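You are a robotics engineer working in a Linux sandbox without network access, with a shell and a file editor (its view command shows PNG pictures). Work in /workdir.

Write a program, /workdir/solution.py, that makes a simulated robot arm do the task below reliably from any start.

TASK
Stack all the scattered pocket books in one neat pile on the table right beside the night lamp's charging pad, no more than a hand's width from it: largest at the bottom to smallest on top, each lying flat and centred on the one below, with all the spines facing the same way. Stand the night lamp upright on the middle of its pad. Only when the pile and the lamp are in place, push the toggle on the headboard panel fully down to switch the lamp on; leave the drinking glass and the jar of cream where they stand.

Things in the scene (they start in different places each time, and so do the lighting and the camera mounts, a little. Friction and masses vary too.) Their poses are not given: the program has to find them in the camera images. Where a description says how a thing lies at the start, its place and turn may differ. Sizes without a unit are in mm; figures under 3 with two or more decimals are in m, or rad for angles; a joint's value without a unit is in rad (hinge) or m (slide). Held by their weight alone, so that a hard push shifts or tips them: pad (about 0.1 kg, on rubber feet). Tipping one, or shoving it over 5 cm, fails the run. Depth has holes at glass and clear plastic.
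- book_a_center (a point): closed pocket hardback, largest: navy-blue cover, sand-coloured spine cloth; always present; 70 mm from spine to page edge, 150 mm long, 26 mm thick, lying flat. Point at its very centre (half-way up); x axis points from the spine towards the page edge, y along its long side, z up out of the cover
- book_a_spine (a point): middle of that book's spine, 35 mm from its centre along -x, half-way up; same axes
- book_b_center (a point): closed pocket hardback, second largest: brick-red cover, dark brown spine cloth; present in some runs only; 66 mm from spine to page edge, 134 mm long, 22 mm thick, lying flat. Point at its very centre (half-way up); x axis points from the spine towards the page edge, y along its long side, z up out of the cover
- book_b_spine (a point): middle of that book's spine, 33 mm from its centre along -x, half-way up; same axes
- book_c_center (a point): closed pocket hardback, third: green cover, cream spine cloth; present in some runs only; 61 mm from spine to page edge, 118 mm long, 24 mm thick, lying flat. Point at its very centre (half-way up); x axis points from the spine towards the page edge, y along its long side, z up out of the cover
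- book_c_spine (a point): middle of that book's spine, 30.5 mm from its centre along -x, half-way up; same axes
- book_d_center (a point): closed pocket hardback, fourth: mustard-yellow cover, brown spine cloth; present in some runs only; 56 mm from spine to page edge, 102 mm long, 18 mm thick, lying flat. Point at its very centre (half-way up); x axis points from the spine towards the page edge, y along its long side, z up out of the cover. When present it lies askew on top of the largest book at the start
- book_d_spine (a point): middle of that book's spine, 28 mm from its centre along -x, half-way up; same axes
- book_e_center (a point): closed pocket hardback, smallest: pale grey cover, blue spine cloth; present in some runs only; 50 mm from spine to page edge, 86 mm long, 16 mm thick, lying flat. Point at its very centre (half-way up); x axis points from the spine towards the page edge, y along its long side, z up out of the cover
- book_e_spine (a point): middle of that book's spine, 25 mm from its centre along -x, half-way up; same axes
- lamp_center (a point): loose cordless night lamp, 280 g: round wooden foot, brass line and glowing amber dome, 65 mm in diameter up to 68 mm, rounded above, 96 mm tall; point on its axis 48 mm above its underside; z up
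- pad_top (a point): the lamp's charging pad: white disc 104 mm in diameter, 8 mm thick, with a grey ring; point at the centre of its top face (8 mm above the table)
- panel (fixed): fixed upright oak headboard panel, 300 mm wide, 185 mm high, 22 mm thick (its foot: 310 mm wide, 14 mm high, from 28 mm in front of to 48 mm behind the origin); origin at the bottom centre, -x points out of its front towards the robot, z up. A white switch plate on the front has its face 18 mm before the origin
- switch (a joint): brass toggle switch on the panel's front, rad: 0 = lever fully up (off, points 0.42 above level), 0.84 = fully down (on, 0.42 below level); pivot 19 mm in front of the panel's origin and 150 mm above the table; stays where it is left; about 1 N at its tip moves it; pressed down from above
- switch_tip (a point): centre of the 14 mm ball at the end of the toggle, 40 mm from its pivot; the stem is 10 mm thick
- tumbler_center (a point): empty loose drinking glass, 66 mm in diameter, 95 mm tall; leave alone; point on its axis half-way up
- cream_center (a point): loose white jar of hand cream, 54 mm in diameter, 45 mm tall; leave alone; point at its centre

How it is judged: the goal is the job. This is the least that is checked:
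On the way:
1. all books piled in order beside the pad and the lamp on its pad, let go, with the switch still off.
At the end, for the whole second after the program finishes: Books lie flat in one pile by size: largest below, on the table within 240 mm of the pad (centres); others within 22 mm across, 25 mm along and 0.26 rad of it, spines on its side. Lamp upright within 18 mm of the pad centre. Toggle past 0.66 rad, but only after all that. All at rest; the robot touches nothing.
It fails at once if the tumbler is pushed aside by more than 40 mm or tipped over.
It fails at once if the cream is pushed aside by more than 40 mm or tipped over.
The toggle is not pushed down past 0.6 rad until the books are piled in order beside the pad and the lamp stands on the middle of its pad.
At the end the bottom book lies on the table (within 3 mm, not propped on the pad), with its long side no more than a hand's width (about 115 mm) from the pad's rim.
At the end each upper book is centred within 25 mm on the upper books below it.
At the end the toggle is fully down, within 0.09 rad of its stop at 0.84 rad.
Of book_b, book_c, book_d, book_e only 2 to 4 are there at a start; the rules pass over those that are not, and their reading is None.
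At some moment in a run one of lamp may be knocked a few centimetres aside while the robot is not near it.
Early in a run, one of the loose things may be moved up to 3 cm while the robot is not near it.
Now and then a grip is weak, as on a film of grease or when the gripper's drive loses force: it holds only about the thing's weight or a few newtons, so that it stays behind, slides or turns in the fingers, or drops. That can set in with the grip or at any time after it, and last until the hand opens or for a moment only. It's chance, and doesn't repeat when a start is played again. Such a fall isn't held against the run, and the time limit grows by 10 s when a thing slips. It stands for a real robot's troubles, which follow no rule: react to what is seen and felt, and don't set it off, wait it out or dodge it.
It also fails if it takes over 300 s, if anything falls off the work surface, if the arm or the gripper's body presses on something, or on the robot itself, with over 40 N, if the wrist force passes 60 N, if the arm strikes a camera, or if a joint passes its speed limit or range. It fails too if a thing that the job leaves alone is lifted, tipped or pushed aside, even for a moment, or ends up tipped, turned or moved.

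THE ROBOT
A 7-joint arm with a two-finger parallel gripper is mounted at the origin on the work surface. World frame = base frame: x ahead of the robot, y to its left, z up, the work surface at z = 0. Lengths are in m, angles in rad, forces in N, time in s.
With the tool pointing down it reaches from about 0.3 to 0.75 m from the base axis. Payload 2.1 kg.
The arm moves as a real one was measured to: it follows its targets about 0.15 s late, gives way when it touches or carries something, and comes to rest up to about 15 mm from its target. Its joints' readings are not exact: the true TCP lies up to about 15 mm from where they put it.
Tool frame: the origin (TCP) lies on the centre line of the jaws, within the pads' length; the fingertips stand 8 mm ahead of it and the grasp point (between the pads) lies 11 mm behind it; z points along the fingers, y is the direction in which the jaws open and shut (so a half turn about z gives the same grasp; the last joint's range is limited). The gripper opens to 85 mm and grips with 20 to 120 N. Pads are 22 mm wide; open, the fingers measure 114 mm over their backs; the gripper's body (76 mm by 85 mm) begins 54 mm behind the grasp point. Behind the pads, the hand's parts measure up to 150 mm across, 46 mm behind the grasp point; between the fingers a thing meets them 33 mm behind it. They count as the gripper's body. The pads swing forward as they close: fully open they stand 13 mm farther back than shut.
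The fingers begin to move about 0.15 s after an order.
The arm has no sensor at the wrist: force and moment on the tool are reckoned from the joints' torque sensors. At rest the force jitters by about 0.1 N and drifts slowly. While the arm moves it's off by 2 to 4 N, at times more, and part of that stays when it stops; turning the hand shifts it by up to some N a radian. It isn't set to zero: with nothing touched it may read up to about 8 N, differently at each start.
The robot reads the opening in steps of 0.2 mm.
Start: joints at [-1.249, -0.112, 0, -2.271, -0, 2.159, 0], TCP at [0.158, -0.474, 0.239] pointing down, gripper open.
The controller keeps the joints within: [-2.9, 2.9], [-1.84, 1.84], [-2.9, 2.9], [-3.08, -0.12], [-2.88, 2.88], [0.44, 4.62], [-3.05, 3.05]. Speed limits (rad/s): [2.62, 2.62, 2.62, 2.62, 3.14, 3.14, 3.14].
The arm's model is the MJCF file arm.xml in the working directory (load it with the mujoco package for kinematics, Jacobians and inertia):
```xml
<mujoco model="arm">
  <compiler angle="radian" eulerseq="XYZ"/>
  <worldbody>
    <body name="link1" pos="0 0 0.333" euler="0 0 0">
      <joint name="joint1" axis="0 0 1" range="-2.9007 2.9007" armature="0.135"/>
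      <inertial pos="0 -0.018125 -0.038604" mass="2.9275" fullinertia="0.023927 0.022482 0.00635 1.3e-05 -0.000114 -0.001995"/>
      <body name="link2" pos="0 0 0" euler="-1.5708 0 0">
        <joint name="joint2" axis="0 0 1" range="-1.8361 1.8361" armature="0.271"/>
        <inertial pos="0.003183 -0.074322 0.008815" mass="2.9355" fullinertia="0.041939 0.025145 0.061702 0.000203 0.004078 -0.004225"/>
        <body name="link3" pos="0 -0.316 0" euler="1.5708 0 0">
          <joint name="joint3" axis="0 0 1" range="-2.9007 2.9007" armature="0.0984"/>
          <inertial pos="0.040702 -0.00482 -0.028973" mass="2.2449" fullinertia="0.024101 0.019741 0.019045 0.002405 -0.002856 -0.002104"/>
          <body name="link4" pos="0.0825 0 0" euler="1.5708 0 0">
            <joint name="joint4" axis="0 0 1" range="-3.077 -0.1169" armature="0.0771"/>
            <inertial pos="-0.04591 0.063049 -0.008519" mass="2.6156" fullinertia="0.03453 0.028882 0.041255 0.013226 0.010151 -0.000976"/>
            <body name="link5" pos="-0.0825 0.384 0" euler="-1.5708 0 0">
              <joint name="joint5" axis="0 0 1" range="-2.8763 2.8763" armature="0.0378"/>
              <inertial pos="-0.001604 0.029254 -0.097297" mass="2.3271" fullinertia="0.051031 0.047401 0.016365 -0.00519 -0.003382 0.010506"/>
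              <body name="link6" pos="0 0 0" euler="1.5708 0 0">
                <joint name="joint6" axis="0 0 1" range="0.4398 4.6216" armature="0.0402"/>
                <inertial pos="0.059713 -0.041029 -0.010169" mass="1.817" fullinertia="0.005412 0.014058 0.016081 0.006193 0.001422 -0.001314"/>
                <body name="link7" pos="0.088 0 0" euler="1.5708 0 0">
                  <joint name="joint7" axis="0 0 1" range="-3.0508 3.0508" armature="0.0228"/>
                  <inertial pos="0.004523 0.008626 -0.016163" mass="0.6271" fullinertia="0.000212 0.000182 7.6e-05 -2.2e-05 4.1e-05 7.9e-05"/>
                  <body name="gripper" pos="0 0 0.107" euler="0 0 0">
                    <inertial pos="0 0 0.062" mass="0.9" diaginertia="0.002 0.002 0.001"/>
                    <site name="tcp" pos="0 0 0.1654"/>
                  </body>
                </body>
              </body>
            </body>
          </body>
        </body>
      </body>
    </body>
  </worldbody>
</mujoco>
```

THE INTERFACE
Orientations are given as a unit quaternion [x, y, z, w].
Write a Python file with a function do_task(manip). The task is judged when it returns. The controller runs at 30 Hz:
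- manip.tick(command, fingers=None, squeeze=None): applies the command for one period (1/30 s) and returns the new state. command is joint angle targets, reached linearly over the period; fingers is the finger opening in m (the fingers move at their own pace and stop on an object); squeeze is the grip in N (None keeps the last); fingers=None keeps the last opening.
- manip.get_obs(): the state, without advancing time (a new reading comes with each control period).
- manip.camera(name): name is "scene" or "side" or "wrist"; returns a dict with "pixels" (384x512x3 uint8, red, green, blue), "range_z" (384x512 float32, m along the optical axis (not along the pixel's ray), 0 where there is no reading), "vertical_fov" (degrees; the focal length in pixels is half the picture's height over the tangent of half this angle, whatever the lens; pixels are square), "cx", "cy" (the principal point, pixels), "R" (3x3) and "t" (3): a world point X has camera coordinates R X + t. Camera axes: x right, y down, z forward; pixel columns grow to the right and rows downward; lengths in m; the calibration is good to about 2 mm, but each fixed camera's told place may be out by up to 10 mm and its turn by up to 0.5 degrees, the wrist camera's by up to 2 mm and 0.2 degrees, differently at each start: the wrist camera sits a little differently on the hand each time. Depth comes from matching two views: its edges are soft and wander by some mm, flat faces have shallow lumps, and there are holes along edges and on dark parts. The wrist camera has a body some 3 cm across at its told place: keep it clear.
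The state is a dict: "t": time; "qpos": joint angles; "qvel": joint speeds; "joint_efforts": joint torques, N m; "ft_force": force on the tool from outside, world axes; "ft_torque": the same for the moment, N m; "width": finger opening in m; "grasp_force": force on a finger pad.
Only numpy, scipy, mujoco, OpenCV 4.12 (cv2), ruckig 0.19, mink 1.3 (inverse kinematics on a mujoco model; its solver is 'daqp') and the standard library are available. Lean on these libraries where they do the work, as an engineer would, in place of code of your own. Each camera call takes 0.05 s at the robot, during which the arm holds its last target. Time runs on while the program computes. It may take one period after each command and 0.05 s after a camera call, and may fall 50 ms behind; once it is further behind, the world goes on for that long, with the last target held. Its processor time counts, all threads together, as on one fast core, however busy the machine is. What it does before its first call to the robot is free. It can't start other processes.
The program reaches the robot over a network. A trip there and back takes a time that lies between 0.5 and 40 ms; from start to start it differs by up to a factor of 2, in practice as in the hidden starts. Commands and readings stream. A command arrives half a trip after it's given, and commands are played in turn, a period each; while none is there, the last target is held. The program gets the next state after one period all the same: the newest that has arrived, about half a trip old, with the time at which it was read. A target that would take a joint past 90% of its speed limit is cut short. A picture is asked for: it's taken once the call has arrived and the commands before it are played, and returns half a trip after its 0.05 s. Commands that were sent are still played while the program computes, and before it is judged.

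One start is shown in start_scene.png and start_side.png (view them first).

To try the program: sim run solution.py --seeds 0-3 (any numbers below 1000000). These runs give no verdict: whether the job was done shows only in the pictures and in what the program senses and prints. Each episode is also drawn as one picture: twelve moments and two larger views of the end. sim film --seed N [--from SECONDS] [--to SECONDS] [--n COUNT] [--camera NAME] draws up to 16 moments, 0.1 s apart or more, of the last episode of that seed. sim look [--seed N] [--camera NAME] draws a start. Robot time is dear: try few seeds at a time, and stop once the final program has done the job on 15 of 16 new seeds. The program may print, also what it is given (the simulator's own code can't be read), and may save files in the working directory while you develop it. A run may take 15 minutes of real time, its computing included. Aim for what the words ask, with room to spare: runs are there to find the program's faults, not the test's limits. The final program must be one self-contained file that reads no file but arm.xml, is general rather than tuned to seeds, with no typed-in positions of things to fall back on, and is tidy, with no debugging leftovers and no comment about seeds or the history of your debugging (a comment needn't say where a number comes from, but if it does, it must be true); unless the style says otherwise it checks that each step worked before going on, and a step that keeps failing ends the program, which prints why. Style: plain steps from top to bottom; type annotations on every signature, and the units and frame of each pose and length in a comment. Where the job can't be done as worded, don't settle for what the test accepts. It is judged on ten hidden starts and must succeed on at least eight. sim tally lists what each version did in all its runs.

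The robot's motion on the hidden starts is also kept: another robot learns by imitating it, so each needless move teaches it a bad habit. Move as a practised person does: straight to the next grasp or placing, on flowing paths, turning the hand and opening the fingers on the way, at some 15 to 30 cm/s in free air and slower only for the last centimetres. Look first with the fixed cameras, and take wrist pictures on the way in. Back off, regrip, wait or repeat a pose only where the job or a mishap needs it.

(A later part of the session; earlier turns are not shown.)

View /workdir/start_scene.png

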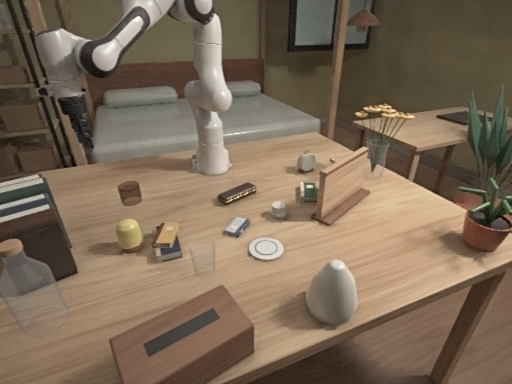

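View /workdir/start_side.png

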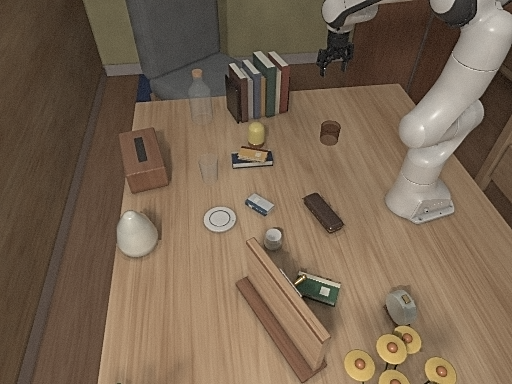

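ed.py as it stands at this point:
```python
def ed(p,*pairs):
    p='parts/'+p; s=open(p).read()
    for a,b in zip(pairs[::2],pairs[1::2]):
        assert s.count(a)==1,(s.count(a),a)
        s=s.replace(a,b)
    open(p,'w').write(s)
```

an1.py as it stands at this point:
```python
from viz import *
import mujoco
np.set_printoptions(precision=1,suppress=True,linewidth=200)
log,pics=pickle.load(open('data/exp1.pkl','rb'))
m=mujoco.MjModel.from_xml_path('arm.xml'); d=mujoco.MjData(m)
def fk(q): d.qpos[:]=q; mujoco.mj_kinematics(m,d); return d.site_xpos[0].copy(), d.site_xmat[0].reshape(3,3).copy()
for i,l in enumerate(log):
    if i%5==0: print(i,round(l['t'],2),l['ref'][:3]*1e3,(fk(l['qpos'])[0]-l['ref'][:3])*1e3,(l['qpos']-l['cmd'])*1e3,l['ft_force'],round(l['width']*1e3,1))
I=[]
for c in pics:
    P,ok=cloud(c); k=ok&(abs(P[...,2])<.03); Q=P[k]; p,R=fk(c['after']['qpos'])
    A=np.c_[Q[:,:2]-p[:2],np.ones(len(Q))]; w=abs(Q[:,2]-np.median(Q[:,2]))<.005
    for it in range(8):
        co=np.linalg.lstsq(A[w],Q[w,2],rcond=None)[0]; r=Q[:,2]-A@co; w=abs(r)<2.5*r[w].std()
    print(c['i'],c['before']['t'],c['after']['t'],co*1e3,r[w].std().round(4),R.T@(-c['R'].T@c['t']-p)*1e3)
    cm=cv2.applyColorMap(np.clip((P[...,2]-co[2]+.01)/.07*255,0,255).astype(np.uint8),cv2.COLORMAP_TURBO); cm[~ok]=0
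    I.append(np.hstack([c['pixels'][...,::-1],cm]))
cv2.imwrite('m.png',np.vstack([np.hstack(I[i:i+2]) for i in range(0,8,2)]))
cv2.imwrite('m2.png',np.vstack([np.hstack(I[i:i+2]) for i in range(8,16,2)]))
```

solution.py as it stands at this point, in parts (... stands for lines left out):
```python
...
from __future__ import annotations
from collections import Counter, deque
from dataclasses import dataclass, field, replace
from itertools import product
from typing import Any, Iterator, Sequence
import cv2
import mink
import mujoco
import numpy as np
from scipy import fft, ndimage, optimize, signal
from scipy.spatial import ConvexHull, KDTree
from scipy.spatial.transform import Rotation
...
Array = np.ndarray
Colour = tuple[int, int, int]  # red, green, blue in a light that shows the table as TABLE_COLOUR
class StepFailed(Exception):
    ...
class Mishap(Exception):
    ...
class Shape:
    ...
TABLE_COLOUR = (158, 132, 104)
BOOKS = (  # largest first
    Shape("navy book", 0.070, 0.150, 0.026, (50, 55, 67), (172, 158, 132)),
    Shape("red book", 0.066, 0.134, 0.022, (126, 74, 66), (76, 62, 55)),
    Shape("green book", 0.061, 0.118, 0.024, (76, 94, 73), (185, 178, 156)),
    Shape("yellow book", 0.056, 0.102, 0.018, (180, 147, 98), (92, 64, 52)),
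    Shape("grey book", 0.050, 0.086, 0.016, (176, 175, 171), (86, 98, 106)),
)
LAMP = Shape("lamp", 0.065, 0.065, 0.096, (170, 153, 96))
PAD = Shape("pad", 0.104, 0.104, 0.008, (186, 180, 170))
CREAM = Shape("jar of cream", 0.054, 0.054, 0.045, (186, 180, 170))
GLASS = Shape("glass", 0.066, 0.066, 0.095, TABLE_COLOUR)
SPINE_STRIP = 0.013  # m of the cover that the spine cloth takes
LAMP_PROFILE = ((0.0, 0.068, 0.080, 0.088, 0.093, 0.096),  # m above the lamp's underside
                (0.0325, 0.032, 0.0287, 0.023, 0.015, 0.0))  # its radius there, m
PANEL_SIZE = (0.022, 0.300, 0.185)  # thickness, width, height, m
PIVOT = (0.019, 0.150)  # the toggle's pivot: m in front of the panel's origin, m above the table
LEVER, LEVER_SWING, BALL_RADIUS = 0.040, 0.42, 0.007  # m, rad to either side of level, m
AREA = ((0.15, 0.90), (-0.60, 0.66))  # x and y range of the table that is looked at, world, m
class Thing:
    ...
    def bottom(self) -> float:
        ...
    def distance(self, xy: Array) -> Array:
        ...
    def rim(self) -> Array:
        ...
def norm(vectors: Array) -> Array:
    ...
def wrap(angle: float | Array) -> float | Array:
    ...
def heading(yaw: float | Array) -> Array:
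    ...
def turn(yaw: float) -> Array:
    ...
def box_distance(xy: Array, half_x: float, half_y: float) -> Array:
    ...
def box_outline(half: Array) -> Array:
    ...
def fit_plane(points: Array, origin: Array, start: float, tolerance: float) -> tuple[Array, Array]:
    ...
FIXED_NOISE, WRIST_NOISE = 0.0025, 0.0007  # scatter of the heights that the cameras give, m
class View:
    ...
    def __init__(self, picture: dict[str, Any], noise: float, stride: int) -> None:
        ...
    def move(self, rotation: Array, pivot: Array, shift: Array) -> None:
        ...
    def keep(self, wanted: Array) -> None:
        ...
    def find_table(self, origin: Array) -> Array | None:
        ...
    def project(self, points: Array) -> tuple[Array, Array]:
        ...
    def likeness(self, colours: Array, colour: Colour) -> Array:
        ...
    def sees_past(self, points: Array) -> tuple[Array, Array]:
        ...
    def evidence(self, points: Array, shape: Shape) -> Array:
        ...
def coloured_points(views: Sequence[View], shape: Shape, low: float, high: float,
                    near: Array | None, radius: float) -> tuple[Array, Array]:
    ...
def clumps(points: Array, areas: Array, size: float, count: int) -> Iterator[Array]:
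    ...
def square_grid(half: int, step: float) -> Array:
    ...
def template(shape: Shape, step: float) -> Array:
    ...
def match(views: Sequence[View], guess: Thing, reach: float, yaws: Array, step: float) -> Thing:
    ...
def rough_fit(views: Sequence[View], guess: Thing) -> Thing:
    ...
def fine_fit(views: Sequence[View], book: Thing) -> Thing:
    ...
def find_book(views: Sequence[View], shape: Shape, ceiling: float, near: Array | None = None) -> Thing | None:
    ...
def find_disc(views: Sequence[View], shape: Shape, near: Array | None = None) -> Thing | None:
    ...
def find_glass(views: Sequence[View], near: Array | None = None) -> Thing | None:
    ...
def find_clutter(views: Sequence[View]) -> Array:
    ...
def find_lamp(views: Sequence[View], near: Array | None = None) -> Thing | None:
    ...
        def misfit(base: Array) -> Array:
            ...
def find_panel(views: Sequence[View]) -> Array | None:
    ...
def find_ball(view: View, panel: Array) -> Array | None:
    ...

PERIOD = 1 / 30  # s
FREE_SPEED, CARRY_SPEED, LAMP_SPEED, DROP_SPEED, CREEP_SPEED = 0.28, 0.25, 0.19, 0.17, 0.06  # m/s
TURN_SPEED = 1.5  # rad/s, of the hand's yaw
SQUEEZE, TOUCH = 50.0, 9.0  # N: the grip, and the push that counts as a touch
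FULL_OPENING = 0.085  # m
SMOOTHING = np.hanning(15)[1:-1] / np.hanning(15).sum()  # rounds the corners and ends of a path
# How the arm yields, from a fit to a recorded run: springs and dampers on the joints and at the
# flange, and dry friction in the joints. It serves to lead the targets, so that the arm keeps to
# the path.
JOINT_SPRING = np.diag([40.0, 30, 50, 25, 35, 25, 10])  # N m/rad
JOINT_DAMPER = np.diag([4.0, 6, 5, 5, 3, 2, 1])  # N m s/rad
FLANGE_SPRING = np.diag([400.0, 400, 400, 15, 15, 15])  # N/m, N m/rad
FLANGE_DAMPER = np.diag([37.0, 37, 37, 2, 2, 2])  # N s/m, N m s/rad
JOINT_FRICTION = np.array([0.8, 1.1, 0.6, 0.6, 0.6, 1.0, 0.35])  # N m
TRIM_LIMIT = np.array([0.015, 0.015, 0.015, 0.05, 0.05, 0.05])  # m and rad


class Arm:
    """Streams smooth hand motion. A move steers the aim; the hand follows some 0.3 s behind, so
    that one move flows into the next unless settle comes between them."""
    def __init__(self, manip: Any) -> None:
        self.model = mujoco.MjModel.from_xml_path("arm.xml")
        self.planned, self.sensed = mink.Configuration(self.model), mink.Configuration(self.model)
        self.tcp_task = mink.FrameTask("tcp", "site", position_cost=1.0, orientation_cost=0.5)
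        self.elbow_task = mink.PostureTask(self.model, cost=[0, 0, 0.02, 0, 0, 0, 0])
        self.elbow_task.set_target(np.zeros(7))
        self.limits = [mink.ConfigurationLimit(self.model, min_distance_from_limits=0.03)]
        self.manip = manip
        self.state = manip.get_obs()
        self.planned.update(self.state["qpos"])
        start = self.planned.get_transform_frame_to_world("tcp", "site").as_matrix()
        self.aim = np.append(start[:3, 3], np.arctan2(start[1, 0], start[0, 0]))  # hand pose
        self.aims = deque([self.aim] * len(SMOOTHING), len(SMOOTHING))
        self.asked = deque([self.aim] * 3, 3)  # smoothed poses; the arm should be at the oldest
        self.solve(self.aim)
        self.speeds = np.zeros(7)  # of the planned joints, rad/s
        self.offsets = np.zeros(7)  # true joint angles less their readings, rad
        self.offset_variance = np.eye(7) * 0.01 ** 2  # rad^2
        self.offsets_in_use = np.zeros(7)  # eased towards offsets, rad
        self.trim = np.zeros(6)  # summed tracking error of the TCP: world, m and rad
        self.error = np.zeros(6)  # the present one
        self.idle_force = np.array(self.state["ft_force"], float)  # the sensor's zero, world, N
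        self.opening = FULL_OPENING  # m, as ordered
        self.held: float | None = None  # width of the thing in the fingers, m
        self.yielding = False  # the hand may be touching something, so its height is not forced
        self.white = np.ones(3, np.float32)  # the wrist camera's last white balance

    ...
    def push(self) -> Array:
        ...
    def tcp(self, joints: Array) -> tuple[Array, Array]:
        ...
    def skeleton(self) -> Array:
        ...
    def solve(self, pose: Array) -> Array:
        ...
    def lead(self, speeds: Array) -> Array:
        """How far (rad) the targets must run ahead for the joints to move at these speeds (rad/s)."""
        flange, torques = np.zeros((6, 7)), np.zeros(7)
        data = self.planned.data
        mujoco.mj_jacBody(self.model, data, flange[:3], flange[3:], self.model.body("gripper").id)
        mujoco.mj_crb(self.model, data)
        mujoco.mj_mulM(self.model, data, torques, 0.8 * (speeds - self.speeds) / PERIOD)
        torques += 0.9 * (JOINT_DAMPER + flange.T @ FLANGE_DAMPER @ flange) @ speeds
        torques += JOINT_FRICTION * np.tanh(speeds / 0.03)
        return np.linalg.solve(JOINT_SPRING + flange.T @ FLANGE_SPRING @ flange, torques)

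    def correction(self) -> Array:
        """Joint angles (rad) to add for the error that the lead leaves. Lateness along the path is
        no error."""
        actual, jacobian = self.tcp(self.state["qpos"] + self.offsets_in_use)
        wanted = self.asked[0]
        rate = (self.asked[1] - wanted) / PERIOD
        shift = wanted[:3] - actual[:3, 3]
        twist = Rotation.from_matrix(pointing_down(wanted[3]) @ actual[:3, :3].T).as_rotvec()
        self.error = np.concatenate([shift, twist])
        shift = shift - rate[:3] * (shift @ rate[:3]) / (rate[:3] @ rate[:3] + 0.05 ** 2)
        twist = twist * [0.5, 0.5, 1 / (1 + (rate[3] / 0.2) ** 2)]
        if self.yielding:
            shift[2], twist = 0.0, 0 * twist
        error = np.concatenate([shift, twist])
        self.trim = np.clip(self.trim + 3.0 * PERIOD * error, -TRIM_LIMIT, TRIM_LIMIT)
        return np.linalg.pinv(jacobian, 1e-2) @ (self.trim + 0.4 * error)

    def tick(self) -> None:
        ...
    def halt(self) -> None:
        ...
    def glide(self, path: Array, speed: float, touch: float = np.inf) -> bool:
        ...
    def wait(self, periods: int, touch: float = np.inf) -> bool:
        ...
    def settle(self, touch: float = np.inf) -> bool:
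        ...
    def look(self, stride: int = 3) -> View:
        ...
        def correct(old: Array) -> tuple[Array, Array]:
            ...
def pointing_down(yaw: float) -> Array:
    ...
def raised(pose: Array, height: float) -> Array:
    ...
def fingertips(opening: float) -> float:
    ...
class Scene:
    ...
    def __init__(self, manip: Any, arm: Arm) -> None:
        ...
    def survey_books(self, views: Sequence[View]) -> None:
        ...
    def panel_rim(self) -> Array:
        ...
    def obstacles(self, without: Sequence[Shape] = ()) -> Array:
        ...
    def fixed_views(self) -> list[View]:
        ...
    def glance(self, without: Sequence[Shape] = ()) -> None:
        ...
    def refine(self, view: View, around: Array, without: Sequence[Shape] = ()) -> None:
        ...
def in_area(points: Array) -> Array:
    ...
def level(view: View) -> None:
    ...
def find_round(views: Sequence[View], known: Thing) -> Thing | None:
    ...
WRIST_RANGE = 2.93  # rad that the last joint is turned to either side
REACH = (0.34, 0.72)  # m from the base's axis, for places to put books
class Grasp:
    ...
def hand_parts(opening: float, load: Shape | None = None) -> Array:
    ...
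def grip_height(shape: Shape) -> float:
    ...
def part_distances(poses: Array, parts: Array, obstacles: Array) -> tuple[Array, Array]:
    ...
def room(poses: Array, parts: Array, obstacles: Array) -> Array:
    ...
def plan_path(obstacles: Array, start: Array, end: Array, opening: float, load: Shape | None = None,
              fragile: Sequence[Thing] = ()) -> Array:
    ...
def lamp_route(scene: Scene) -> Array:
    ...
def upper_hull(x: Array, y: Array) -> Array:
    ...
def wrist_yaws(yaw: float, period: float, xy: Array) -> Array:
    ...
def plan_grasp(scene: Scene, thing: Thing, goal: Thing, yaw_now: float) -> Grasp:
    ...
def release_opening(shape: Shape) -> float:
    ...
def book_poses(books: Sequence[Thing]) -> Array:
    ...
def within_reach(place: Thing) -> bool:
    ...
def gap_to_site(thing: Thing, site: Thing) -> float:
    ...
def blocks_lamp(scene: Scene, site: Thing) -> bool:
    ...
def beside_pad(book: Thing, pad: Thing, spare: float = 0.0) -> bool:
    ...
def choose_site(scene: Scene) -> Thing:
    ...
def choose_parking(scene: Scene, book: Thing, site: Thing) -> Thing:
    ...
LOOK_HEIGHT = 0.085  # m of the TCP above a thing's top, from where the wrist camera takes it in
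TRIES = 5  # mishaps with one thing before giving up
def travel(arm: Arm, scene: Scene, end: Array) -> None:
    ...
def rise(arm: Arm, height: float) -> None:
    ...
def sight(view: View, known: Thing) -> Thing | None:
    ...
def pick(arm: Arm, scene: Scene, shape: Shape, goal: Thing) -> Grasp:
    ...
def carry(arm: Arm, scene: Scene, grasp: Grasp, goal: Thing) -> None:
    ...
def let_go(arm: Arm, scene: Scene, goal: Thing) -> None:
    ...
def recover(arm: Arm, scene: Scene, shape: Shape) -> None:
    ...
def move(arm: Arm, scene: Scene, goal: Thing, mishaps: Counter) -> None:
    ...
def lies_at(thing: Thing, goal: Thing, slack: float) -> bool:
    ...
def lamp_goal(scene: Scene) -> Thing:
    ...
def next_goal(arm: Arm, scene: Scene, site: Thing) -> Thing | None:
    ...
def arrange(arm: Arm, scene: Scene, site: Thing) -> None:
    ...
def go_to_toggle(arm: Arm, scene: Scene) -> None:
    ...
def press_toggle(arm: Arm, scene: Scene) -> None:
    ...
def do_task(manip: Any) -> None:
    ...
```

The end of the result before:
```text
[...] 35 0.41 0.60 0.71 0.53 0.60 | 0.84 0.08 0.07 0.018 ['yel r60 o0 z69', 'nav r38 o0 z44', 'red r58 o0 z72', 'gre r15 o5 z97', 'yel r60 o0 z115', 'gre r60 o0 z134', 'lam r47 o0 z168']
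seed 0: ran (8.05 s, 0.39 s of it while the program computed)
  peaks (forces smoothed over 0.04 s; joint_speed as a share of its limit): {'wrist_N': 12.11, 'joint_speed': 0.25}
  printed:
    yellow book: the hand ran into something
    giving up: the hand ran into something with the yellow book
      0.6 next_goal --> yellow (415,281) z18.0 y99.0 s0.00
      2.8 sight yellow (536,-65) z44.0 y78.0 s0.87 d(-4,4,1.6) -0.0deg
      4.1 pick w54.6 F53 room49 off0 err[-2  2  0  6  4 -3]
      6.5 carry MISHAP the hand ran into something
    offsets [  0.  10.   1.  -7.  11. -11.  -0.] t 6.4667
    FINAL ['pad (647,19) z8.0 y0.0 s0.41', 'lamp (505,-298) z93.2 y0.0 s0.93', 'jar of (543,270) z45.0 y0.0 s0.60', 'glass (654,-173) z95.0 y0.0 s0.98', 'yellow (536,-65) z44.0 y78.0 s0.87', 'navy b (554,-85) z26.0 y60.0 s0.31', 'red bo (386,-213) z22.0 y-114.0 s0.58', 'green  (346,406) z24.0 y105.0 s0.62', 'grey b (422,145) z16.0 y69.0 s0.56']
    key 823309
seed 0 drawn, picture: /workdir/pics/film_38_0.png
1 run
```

```bash
cd /workdir; cat > lg.py <<'E'
import pickle,sys,numpy as np
np.set_printoptions(precision=1,suppress=True,linewidth=220)
log,pics=pickle.load(open(f'data/run_{sys.argv[1]}.pkl','rb')); a,b,st=float(sys.argv[2]),float(sys.argv[3]),int(sys.argv[4])
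for l in [l for l in log if a<=l['t']<=b][::st]: print('%.2f'%l['t'],'ask',(l['ask']*[1e3,1e3,1e3,57.3]).round().astype(int),'err',(l['err']*1e3).round().astype(int),'trim',(l['trim']*1e3).round().astype(int),'F',l['ft_force'],'push',l['push'],'w%.1f g%.0f'%(l['width']*1e3,l['grasp_force']))
E
python lg.py 823309 0 9 2
```

```text
0.59 ask [ 158 -474  238  -72] err [  0  -2   2 -10  -1   2] trim [0 0 0 0 0 0] F [ 2.4  2.6 -4.6] push [0. 0. 0.] w85.4 g0
0.66 ask [ 158 -474  238  -72] err [  1  -4   5 -19  -1   4] trim [ 0 -1  1 -2  0  1] F [ 2.4  2.4 -4.4] push [-0.1 -0.3 -0. ] w85.4 g0
0.72 ask [ 159 -473  238  -71] err [  1  -5   7 -24  -1   6] trim [ 0 -2  2 -4  0  2] F [ 2.4  2.5 -4.5] push [-0.1 -0.2  0. ] w85.4 g0
0.79 ask [ 162 -470  237  -71] err [  3  -4   7 -26  -1  11] trim [ 1 -3  4 -7  0  3] F [ 0.6  2.9 -5.3] push [-1.  -0.6 -0.9] w80.9 g0
0.86 ask [ 168 -463  237  -70] err [  5   0   5 -24   0  18] trim [ 2 -3  5 -9  0  4] F [ 0.7 -0.2 -4.9] push [-1.6 -0.4 -0.2] w78.0 g0
0.93 ask [ 178 -453  236  -68] err [  5   5   2 -17   2  23] trim [  2  -3   6 -11   0   5] F [ 0.5  0.7 -5.4] push [-2.4 -0.8 -1.7] w78.0 g0
0.99 ask [ 190 -440  235  -67] err [  2   8  -2 -10   4  21] trim [  1  -2   5 -13   0   6] F [ 2.2  2.5 -5.4] push [-1.1 -0.4 -0.8] w78.0 g0
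1.06 ask [ 203 -427  234  -65] err [-1  7 -5 -5  5 13] trim [  1  -2   5 -13   1   6] F [ 1.4  2.9 -4.4] push [1.1 0.6 0.7] w78.0 g0
1.12 ask [ 216 -413  232  -63] err [-4  5 -5 -3  5  6] trim [  0  -1   3 -13   1   6] F [ 1.9  3.9 -4.6] push [-0.3  0.5  0.2] w78.0 g0
1.19 ask [ 229 -400  231  -61] err [-3  2 -4 -2  5  5] trim [ -1   0   3 -14   2   7] F [ 0.9  4.6 -5.3] push [-0.9  0.3  0.9] w78.0 g0
1.26 ask [ 241 -386  229  -59] err [ 0  1 -2 -2  5  7] trim [ -1   0   2 -14   2   7] F [ 0.1  2.7 -3.9] push [-0.8 -0.6 -0.7] w78.0 g0
1.32 ask [ 254 -373  228  -57] err [ 3  1  1 -2  5  9] trim [ -1   0   2 -14   3   7] F [-1.7  2.9 -5.1] push [-3.4 -0.5  0.1] w78.0 g0
1.39 ask [ 267 -359  226  -55] err [ 5  1  2 -2  5 10] trim [ -1  -1   3 -14   3   7] F [-1.   4.6 -8.1] push [-2.5  0.8 -0.9] w78.0 g0
1.46 ask [ 280 -346  223  -53] err [ 5  2  2 -1  6 10] trim [  0  -1   3 -14   4   7] F [-0.1  2.1 -5.7] push [-1.4  0.8 -0.5] w78.0 g0
1.52 ask [ 292 -332  221  -51] err [ 3  2  1  1  6 10] trim [  0  -1   4 -14   4   8] F [-1.6  2.4 -4.1] push [-1.2 -0.  -0.8] w78.0 g0
1.59 ask [ 305 -319  218  -49] err [ 2  2 -1  2  7 10] trim [  0  -1   4 -14   5   8] F [-1.2  3.8 -5.3] push [-2.4  0.5 -0.3] w78.0 g0
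1.66 ask [ 318 -305  216  -47] err [ 1  3 -3  2  6 10] trim [  0  -1   3 -14   5   8] F [-1.7  4.7 -6.7] push [-0.4  0.7  0. ] w78.0 g0
1.73 ask [ 330 -292  212  -45] err [ 1  2 -3  3  6  9] trim [  0  -1   3 -14   6   8] F [-2.5  3.4 -5.8] push [-3.  -0.6  0.2] w78.0 g0
1.79 ask [ 343 -278  209  -43] err [ 1  2 -2  2  4  9] trim [  0  -1   2 -14   7   9] F [-2.4  3.  -5.4] push [-1.3  0.6 -1.3] w78.0 g0
1.86 ask [ 356 -265  205  -41] err [ 2  3 -1  1  2  9] trim [ -1  -1   2 -13   7   9] F [-2.6  2.6 -5.2] push [-0.7 -0.6  0.6] w78.0 g0
1.93 ask [ 368 -252  202  -39] err [2 3 1 0 1 9] trim [ -1  -1   2 -13   7   9] F [-1.9  2.8 -6.7] push [-0.8  0.2 -0.3] w78.0 g0
1.99 ask [ 381 -238  197  -37] err [2 3 3 0 1 9] trim [ -1  -1   3 -13   7   9] F [-3.   2.4 -7. ] push [-1.7  0.4 -0.7] w78.0 g0
2.06 ask [ 393 -225  193  -35] err [2 3 3 1 1 9] trim [  0   0   4 -13   7  10] F [-4.3  1.5 -6.8] push [-1.3  0.5 -1.8] w78.0 g0
2.12 ask [ 406 -212  188  -33] err [1 3 2 1 2 8] trim [  0   0   4 -13   7  10] F [-4.7  2.3 -7.6] push [-2.4 -0.  -0.9] w78.0 g0
2.19 ask [ 418 -199  184  -31] err [1 2 0 1 2 8] trim [ -1   0   5 -13   8  10] F [-3.6  1.4 -4.2] push [-0.8 -0.2 -0.1] w78.0 g0
2.26 ask [ 430 -186  179  -29] err [ 1  2 -2  1  3  8] trim [ -1   0   4 -13   8  10] F [-5.6  1.8 -5. ] push [-3.1 -1.2  0.5] w78.0 g0
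2.33 ask [ 443 -173  173  -27] err [ 1  1 -3  1  3  8] trim [ -1   0   4 -13   8  11] F [-4.5  0.8 -5.6] push [-2.1  0.2  0.8] w78.0 g0
2.39 ask [ 455 -160  168  -25] err [ 1  1 -3  1  3  7] trim [ -1   0   3 -13   8  11] F [-5.7  1.9 -5.7] push [-2. -1. -1.] w78.0 g0
2.46 ask [ 467 -147  162  -23] err [ 2  1 -3  1  3  6] trim [ -1   0   3 -13   9  11] F [-5.1  1.8 -5.6] push [-1.6 -1.   1.1] w78.0 g0
2.52 ask [ 479 -134  157  -21] err [ 3  1 -2  1  2  6] trim [ -1   0   3 -13   9  11] F [-5.3  1.2 -4.1] push [-1.3 -1.9 -1.7] w78.0 g0
2.59 ask [ 492 -121  151  -20] err [ 3  1 -1  1  2  8] trim [ -1   0   3 -13   9  11] F [-5.6  1.8 -6.1] push [-0.6 -0.7  0.2] w78.0 g0
2.66 ask [ 504 -108  145  -18] err [ 3  2  0  1  2 10] trim [  0  -1   3 -13   9  12] F [-6.8  0.8 -5.8] push [-1.8 -1.1 -0.6] w78.0 g0
2.73 ask [516 -95 139 -16] err [ 2  2  1  1  2 13] trim [  0  -1   3 -12   9  12] F [-6.5 -0.  -6.1] push [-2.5 -1.9 -0.1] w78.0 g0
2.88 ask [526 -84 133 -14] err [-15 -15   8   0   0 -26] trim [  0  -1   3 -12   9  12] F [-3.9  2.5 -5.6] push [-0.3 -0.9  0.2] w78.0 g0
2.95 ask [534 -76 127 -13] err [-12 -13   7   0  -4 -19] trim [ -1  -1   3 -12   9  10] F [-4.1  2.7 -4.5] push [ 0.7  1.7 -0.2] w78.0 g0
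3.02 ask [538 -71 119 -12] err [ -9  -8   5   0  -8 -12] trim [ -2  -2   2 -12   8   9] F [-4.8  1.5 -5.8] push [-0.1  1.   0.3] w78.0 g0
3.08 ask [540 -69 111 -12] err [ -6  -2   1   1 -11  -7] trim [ -3  -2   2 -12   7   7] F [-3.5  0.7 -5. ] push [ 1.4 -0.3 -0.2] w78.0 g0
3.15 ask [539 -68 101 -12] err [ -4   2  -2   2 -14  -2] trim [ -4  -2   2 -12   6   7] F [-5.1 -1.6 -4.6] push [ 0.4 -1.5  1.1] w78.0 g0
3.22 ask [538 -67  90 -12] err [  0   5  -3   2 -17   1] trim [ -4  -1   2 -12   5   7] F [-6.2 -0.3 -3.7] push [-1.1 -2.6  1.5] w78.0 g0
3.28 ask [537 -66  80 -12] err [  5   4  -1   1 -18   0] trim [ -3   0   2 -12   3   7] F [-7.4  0.6 -4.8] push [-1.5 -1.5  1.1] w78.0 g0
3.35 ask [537 -65  69 -12] err [  7   1   1   2 -16  -6] trim [ -2   0   2 -12   1   6] F [-7.8 -0.4 -5.5] push [-2.6 -0.3 -0.2] w78.0 g0
3.42 ask [536 -65  60 -12] err [  7  -2   2   2 -12 -12] trim [  0   0   2 -12   0   4] F [-7.   0.9 -6.4] push [-1.   0.1 -0.1] w78.0 g0
3.48 ask [536 -65  52 -12] err [  5  -4   3   3  -6 -16] trim [  1  -1   2 -11  -1   1] F [-8.   2.4 -5. ] push [-2.   0.5  0.5] w78.0 g0
3.55 ask [536 -65  46 -12] err [  3  -4   3   3   0 -17] trim [  1  -1   2 -11  -1  -2] F [-8.   2.  -6.7] push [-1.7  0.8 -0.9] w78.0 g0
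3.62 ask [536 -65  42 -12] err [  0  -2   3   4   4 -15] trim [  2  -2   2 -11  -1  -5] F [-6.8 -0.6 -7.5] push [-0.6  0.3 -0.7] w78.0 g0
3.68 ask [536 -65  38 -12] err [ -2  -1   1   5   6 -13] trim [  1  -2   3 -10   0  -8] F [-6.4  0.7 -6.1] push [ 0.  -0.7 -1.3] w78.0 g0
3.75 ask [536 -65  36 -12] err [ -3   1   1   6   5 -11] trim [  1  -2   3 -10   0 -10] F [-6.6  0.9 -7.4] push [ 0.3 -0.6 -0.9] w78.0 g0
3.82 ask [536 -65  34 -12] err [-2  2  1  6  3 -9] trim [  0  -2   3  -9   1 -12] F [-5.8 -0.8 -6. ] push [-0.  -0.9 -0.2] w78.0 g0
3.88 ask [536 -65  34 -12] err [-2  2  2  6  2 -8] trim [  0  -1   3  -8   1 -14] F [-6.5 -0.5 -6. ] push [-0.3 -1.   0.3] w77.4 g0
4.13 ask [536 -65  34 -12] err [-2  2  0  6  4 -3] trim [  0  -1   3  -8   1 -14] F [-5.9  0.4 -5.6] push [0.1 0.1 0.3] w54.6 g53
4.20 ask [536 -65  34 -12] err [-3  2 -1  7  5 -3] trim [ -1  -1   3  -8   1 -15] F [-6.4  0.9 -6.3] push [ 0.1  0.3 -0.9] w54.6 g53
4.27 ask [536 -65  34 -12] err [-2  2  0  6  4 -3] trim [ -1   0   3  -7   2 -15] F [-5.4  0.1 -6.8] push [ 0.7  0.1 -0.4] w54.6 g53
4.33 ask [536 -65  35 -12] err [-2  2  1  6  3 -3] trim [ -2   0   3  -6   2 -16] F [-6.2  0.5 -8. ] push [ 0.7  0.2 -1.2] w54.6 g53
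4.40 ask [536 -65  40 -12] err [-1  2  3  6  2 -3] trim [ -2   0   3  -6   2 -17] F [-6.6  0.3 -9.6] push [-0.  -0.3 -2.3] w54.6 g53
4.47 ask [536 -65  47 -12] err [-1  2  6  6  0 -3] trim [ -2   1   3  -5   2 -17] F [-5.4  0.  -7.9] push [ 0.3  0.8 -2.3] w54.6 g53
4.53 ask [535 -63  56 -12] err [-2  3  7  6  0 -2] trim [ -2   1   3  -5   2 -18] F [-5.8 -1.1 -6.7] push [ 0.2 -1.3 -0.5] w54.6 g53
4.60 ask [533 -57  64 -12] err [-3  5  4  6  1  2] trim [ -3   1   3  -4   2 -17] F [-5.7 -1.8 -5.4] push [ 0.8 -1.5  0. ] w54.6 g53
4.67 ask [530 -47  69 -11] err [-3  6 -1  5 -1  9] trim [ -3   1   3  -3   2 -17] F [-6.  -1.3 -5.9] push [-0.5 -1.7  1.7] w54.6 g53
4.73 ask [525 -34  73 -10] err [-2  6 -4  4 -5 14] trim [ -3   1   2  -3   2 -15] F [-5.9 -1.5 -5.1] push [ 0.6 -1.   3.3] w54.6 g53
4.80 ask [520 -19  75  -9] err [  1   3  -3   3 -10  14] trim [ -3   2   1  -3   1 -14] F [-7.4  0.5 -6.1] push [-0.4 -0.6  0.9] w54.6 g53
4.87 ask [515  -3  77  -8] err [  5   0   0   3 -16  12] trim [ -2   2   1  -2   0 -13] F [-8.  -0.4 -7. ] push [-0.3  0.9 -0. ] w54.6 g53
4.93 ask [509  12  79  -7] err [  5  -2   3   3 -14  10] trim [ -1   2   2  -2  -2 -12] F [-7.1  1.6 -8. ] push [-1.1  1.1 -0.8] w54.6 g53
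5.00 ask [504  28  80  -6] err [  5  -1   5   3 -10   9] trim [  0   2   3  -2  -3 -12] F [-8.1 -0.7 -7.9] push [-1.8 -0.5 -0.7] w54.6 g53
5.07 ask [498  43  81  -5] err [ 2  0  5  3 -6  9] trim [  0   3   4  -1  -4 -11] F [-6.4 -1.5 -6.7] push [ 0.8 -0.7  1. ] w54.6 g53
5.13 ask [493  59  81  -4] err [ 0  1  4  3 -4  9] trim [  0   3   4  -1  -4 -10] F [-6.7 -1.5 -6.6] push [-1.3 -0.6  0.1] w54.6 g53
5.20 ask [487  74  82  -4] err [-2  2  1  2  0  9] trim [  0   2   5  -1  -4 -10] F [-6.8 -1.2 -6.2] push [-0.9 -1.9  2. ] w54.6 g53
5.27 ask [482  90  81  -3] err [-3  2 -1  2  2  8] trim [ 0  2  5 -1 -4 -9] F [-6.2 -1.5 -5.4] push [1.1 0.1 0.2] w54.6 g53
5.33 ask [477 106  80  -2] err [-3  1 -2  2  2  7] trim [-1  2  4  0 -4 -8] F [-8.1  0.1 -7.1] push [ 1.4  1.1 -0.9] w54.6 g53
5.40 ask [471 121  79  -1] err [-1  1 -3  2  0  6] trim [-1  2  4  0 -4 -8] F [-6.9 -1.9 -6.9] push [-0.8  0.1  1.9] w54.6 g53
5.47 ask [466 137  77   0] err [ 0  1 -2  2 -1  5] trim [-1  2  3  0 -4 -7] F [-8.  -0.1 -5.7] push [ 0.3 -2.5 -0.3] w54.6 g53
5.53 ask [460 152  75   1] err [ 2  2 -1  2 -1  5] trim [ 0  2  3  0 -4 -7] F [-7.5 -2.3 -6.7] push [-0.4 -0.5 -0.8] w54.6 g53
5.60 ask [455 167  72   2] err [2 2 0 2 0 4] trim [ 0  2  3  0 -4 -7] F [-8.  -0.1 -5.4] push [-0.9 -0.9  0. ] w54.6 g53
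5.67 ask [450 183  69   3] err [2 3 1 2 1 4] trim [ 1  3  3  1 -4 -6] F [-5.2 -2.5 -6. ] push [-0.8 -0.1 -0.4] w54.6 g53
5.73 ask [444 198  66   4] err [1 2 2 1 2 4] trim [ 1  3  4  1 -4 -6] F [-7.4 -2.5 -4.6] push [-0.1 -1.5 -1.7] w54.6 g53
5.80 ask [439 213  62   5] err [0 2 2 0 3 3] trim [ 1  3  4  1 -3 -6] F [-8.5 -1.2 -7.3] push [-1.8  0.3 -0.1] w54.6 g53
5.87 ask [434 228  58   6] err [-2  1  1 -1  4  3] trim [ 1  3  4  1 -3 -6] F [-6.1 -1.8 -5.3] push [ 0.4  0.3 -0.6] w54.6 g53
5.93 ask [429 243  54   7] err [-3  0  0 -1  4  3] trim [ 0  3  5  1 -3 -5] F [-7.  -2.3 -6.7] push [-1.3 -2.4  0.6] w54.6 g53
6.00 ask [424 257  49   8] err [-3 -1 -1 -1  3  2] trim [ 0  3  5  1 -2 -5] F [-6.9 -0.2 -7.2] push [-0.3 -0.7  1. ] w54.6 g53
6.07 ask [420 269  43   8] err [-2 -2 -2 -1  3  0] trim [-1  2  4  1 -2 -5] F [-7.1  0.1 -6.2] push [-0.2  1.   0.1] w54.6 g53
6.13 ask [417 276  36   9] err [ 0 -5 -3  0  1 -2] trim [-1  2  4  0 -2 -5] F [-9.  -1.4 -6.5] push [-1.2  2.2 -0.3] w54.6 g53
6.20 ask [416 280  29   9] err [ 3 -6 -2  1 -1 -5] trim [ 0  1  3  1 -2 -6] F [-7.  -1.  -5.8] push [0.1 1.2 0.9] w54.6 g53
6.27 ask [415 281  23   9] err [ 4 -6  0  2 -2 -6] trim [ 0 -1  3  1 -2 -7] F [-8.8 -1.3 -8.1] push [-1.  -0.9 -0.6] w54.6 g53
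6.33 ask [415 281  17   9] err [ 3 -2  2  3 -2 -1] trim [ 1 -1  3  1 -2 -7] F [-7.3 -1.2 -7.3] push [-1.   0.5 -0.7] w54.6 g53
6.40 ask [415 281  13   9] err [1 1 4 4 0 6] trim [ 1 -1  3  1 -2 -7] F [-7.1 -3.3 -6.5] push [ 0.9 -1.3 -0.7] w54.6 g53
6.47 ask [415 281  10   9] err [-1  3  4  4  2 11] trim [ 1 -1  3  1 -2 -7] F [-21.7  -8.   28. ] push [ 0.  -1.9  0.1] w54.6 g57
```

```bash
cd /workdir; export OPENBLAS_NUM_THREADS=1; cat > plant.py <<'E'
import numpy as np,mujoco,pickle
class Plant:
    def __init__(s,q0,p):
        s.m=mujoco.MjModel.from_xml_path('arm.xml'); s.m.opt.gravity[:]=0; s.m.opt.timestep=1/360; s.m.dof_frictionloss[:]=p['fr']; s.m.dof_damping[:]=p['dq']; s.m.dof_armature[:]+=p['arm']
        s.m.dof_solimp[:,:2]=.999; s.m.dof_solref[:,0]=.006
        s.d=mujoco.MjData(s.m); s.d.qpos[:]=q0; s.p=p; s.J=np.zeros((6,7)); s.b=s.m.body('gripper').id; mujoco.mj_forward(s.m,s.d); s.f=q0.copy()
    def step(s,tgt):
        d,J,p=s.d,s.J,s.p; s.f+=(tgt-s.f)*min(1,s.m.opt.timestep/p['lp'])
        mujoco.mj_jacBody(s.m,d,J[:3],J[3:],s.b); e=s.f-d.qpos
        d.qfrc_applied[:]=p['kq']*e+J.T@(p['kx']*(J@e)-p['dx']*(J@d.qvel))+d.qfrc_bias+p['bias']; mujoco.mj_step(s.m,d)
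def par(x):
    e=np.exp(x)
    return dict(kq=np.array([40,30,50,25,35,25,10.])*e[0],dq=np.array([4,6,5,5,3,2,1.])*e[1:8],kx=np.r_[[400*e[8]]*3,[15*e[9]]*3],dx=np.r_[[37*e[10]]*3,[2*e[11]*.5]*3],fr=np.array([1,1.3,.8,.7,.8,1.2,.5])*e[12:19],arm=.15*e[19]*np.array([1,1,1,1,.3,.3,.3]),lp=.01*e[20],delay=.04*e[21],bias=np.zeros(7))
def replay(log,p):
    t=np.array([l['t'] for l in log]); c=np.array([l['cmd'] for l in log]); P=Plant(log[0]['qpos'],p)
    tt=np.c_[t-1/30+1e-4,t-1e-4].ravel()+p['delay']; tt=np.maximum.accumulate(tt); cc=np.stack([np.vstack([log[0]['qpos'],c[:-1]]),c],1).reshape(-1,7)
    T=np.arange(t[0],t[-1],1/360); C=np.stack([np.interp(T,tt,cc[:,j]) for j in range(7)],1); Q=[]
    for x in C: Q.append(P.d.qpos.copy()); P.step(x)
    Q=np.array(Q); return np.stack([np.interp(t,T,Q[:,j]) for j in range(7)],1)-np.array([l['qpos'] for l in log])
if __name__=='__main__':
    from scipy.optimize import least_squares
    np.set_printoptions(precision=3,suppress=True,linewidth=200)
    L=[pickle.load(open('data/exp1.pkl','rb'))[0][:560],pickle.load(open('data/run_823309.pkl','rb'))[0][:-2]]
    f=lambda x:np.r_[np.concatenate([replay(l,par(x-1)).ravel() for l in L]),.01*(x-1)]
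    print(f(np.ones(22)).std()); r=least_squares(f,np.ones(22),diff_step=.03,max_nfev=14); print(r.fun.std(),par(r.x-1)); np.save('plant.npy',r.x-1)
    for l in L: print(replay(l,par(r.x-1)).std(0)*1e3)
E
time python plant.py
```

```text
0.013048042286535203
0.0032892593220672324 {'kq': array([40.681, 30.51 , 50.851, 25.425, 35.596, 25.425, 10.17 ]), 'dq': array([5.222, 6.062, 5.05 , 6.033, 2.474, 1.915, 1.09 ]), 'kx': array([714.789, 714.789, 714.789,  11.52 ,  11.52 ,  11.52 ]), 'dx': array([37.745, 37.745, 37.745,  1.606,  1.606,  1.606]), 'fr': array([0.821, 1.085, 0.78 , 0.979, 0.702, 0.807, 0.436]), 'arm': array([0.068, 0.068, 0.068, 0.068, 0.02 , 0.02 , 0.02 ]), 'lp': np.float64(0.009196603091046841), 'delay': np.float64(0.0991566394968673), 'bias': array([0., 0., 0., 0., 0., 0., 0.])}
[0.786 2.432 0.563 1.512 0.015 2.402 1.033]
[0.997 3.405 0.724 1.574 0.937 3.015 1.38 ]

real	1m53.046s
user	1m51.380s
sys	0m0.620s
```

```bash
cd /workdir; export OPENBLAS_NUM_THREADS=1; python - <<'E'
from ed import ed
ed('3_arm.py',"[400.0, 400, 400, 15, 15, 15]","[720.0, 720, 720, 12, 12, 12]","[37.0, 37, 37, 2, 2, 2]","[37.0, 37, 37, 1.6, 1.6, 1.6]","[4.0, 6, 5, 5, 3, 2, 1]","[5.0, 6, 5, 6, 2.5, 2, 1]",
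"[0.8, 1.1, 0.6, 0.6, 0.6, 1.0, 0.35]","[0.75, 1.0, 0.7, 0.85, 0.6, 0.75, 0.4]","deque([self.aim] * 3, 3)","deque([self.aim] * 4, 4)",
"0.8 * (speeds - self.speeds) / PERIOD","(speeds - self.speeds) / PERIOD","torques += 0.9 * (JOINT","torques += (JOINT","a fit to a recorded run","a fit to recorded runs")
E
cat parts/*.py > solution.py
cat > tc.py <<'E'
import sys,numpy as np
from plant import *
np.set_printoptions(precision=1,suppress=True,linewidth=200)
class Fake:
    def __init__(s,seed):
        r=np.random.default_rng(seed); p=par(np.load('plant.npy')); p['fr']=p['fr']*r.uniform(.7,1.4,7); p['bias']=r.normal(0,1,7)*[.2,1,.2,.8,.1,.2,.02]; p['delay']+=r.uniform(-.02,.015)
        s.q0=np.array([-1.249,-.112,0,-2.271,0,2.159,0]); s.P=Plant(s.q0,p); s.last=s.q0; s.buf=[s.q0]*int(p['delay']*360); s.tr=[]
    def get_obs(s): return dict(qpos=s.P.d.qpos.copy(),ft_force=np.zeros(3),width=.085)
    def tick(s,c,f=None,q=None):
        for i in range(12): s.buf.append(s.last+(c-s.last)*(i+1)/12); s.P.step(s.buf.pop(0))
        s.last=c.copy(); s.tr.append(s.P.d.site_xpos[0].copy()); return s.get_obs()
    def stall(s):
        for i in range(3): s.tick(s.last)
def trial(src,wait,verbose=False):
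    import types; S=types.ModuleType('S'); sys.modules['S']=S; exec(src,S.__dict__); out=[]
    for seed in range(4):
        m=Fake(seed); a=S.Arm(m); a.wait(1)
        for p in ([.54,-.07,.01,-.2],[.35,.4,.01,1.5],[.68,.0,.01,-1],[.38,-.3,.01,.5]):
            p=np.array(p); a.glide(S.raised(p,.115),.28); a.glide(S.raised(a.aim,-wait*.11/30),.11); m.stall(); n=len(m.tr)
            a.glide(S.raised(p,.02),.17); a.glide(p,.06); a.wait(12); m.stall(); a.wait(2)
            T=np.array(m.tr[n:])-p[:3]; k=T[:,2]<.025
            yaw=np.arctan2(m.P.d.site_xmat[0][3],m.P.d.site_xmat[0][0])-p[3]
            out.append([np.linalg.norm(T[k,:2],axis=1).max(),np.linalg.norm(T[-1,:2]),abs(T[-1,2]),-T[:,2].min(),abs(yaw),np.linalg.norm(a.error[3:5]),np.sqrt((np.diff(np.array(m.tr),3,axis=0)**2).sum(1).mean())])
            a.glide(S.raised(p,.1),.28)
    o=np.array(out)*1e3; return o.mean(0),o.max(0)
if __name__=='__main__':
  src=open('solution.py').read()
  for wait in (4,8):
    for ki,kp in ((0,0),(1.5,0),(3,0),(2,.2),(3,.4),(4.5,0)):
        print(wait,ki,kp,*trial(src.replace('3.0 * PERIOD * error',f'{ki} * PERIOD * error').replace('0.4 * error',f'{kp} * error'),wait))
E
python tc.py
```

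```text
4 0 0 [ 3.4  3.3  1.4 -1.2  9.7  8.2  0.2] [ 6.6  6.6  2.3  0.8 17.3 18.3  0.2]
4 1.5 0 [ 2.   1.7  0.7 -0.4  5.1  3.5  0.2] [ 3.9  3.3  1.8  0.8 10.6  9.1  0.2]
4 3 0 [ 2.2  1.5  0.7 -0.4  3.6  2.3  0.2] [3.2 2.8 1.7 0.8 6.8 5.1 0.2]
4 2 0.2 [ 2.   1.6  0.7 -0.4  3.1  3.1  0.2] [3.1 2.6 1.8 0.7 6.4 7.7 0.2]
4 3 0.4 [ 2.3  1.2  0.6 -0.3  1.6  2.7  0.2] [3.3 2.7 1.7 0.5 4.6 5.8 0.3]
4 4.5 0 [ 3.3  1.5  0.9 -0.5  5.8  3.2  0.2] [ 4.9  2.8  2.4  0.8 16.3  5.7  0.3]
8 0 0 [ 3.4  3.3  1.5 -1.2  8.7  8.2  0.2] [ 6.6  6.6  2.4  0.7 18.7 18.3  0.2]
8 1.5 0 [ 1.8  1.5  0.9 -0.8  5.6  3.8  0.2] [ 3.4  2.9  2.1  0.2 14.4  8.8  0.2]
8 3 0 [ 1.7  1.4  1.  -1.   3.3  2.8  0.2] [ 2.8  2.7  2.2 -0.1  7.3  5.7  0.2]
8 2 0.2 [ 1.7  1.4  0.9 -0.9  3.   3.4  0.2] [3.  3.  2.2 0.  8.4 7.9 0.2]
8 3 0.4 [ 1.7  1.1  1.1 -1.1  1.1  3.   0.2] [ 2.5  2.3  2.4 -0.2  3.   5.9  0.2]
8 4.5 0 [ 2.2  1.4  1.3 -1.3  4.9  2.5  0.2] [ 3.4  2.5  3.  -0.2 11.9  4.5  0.2]
```

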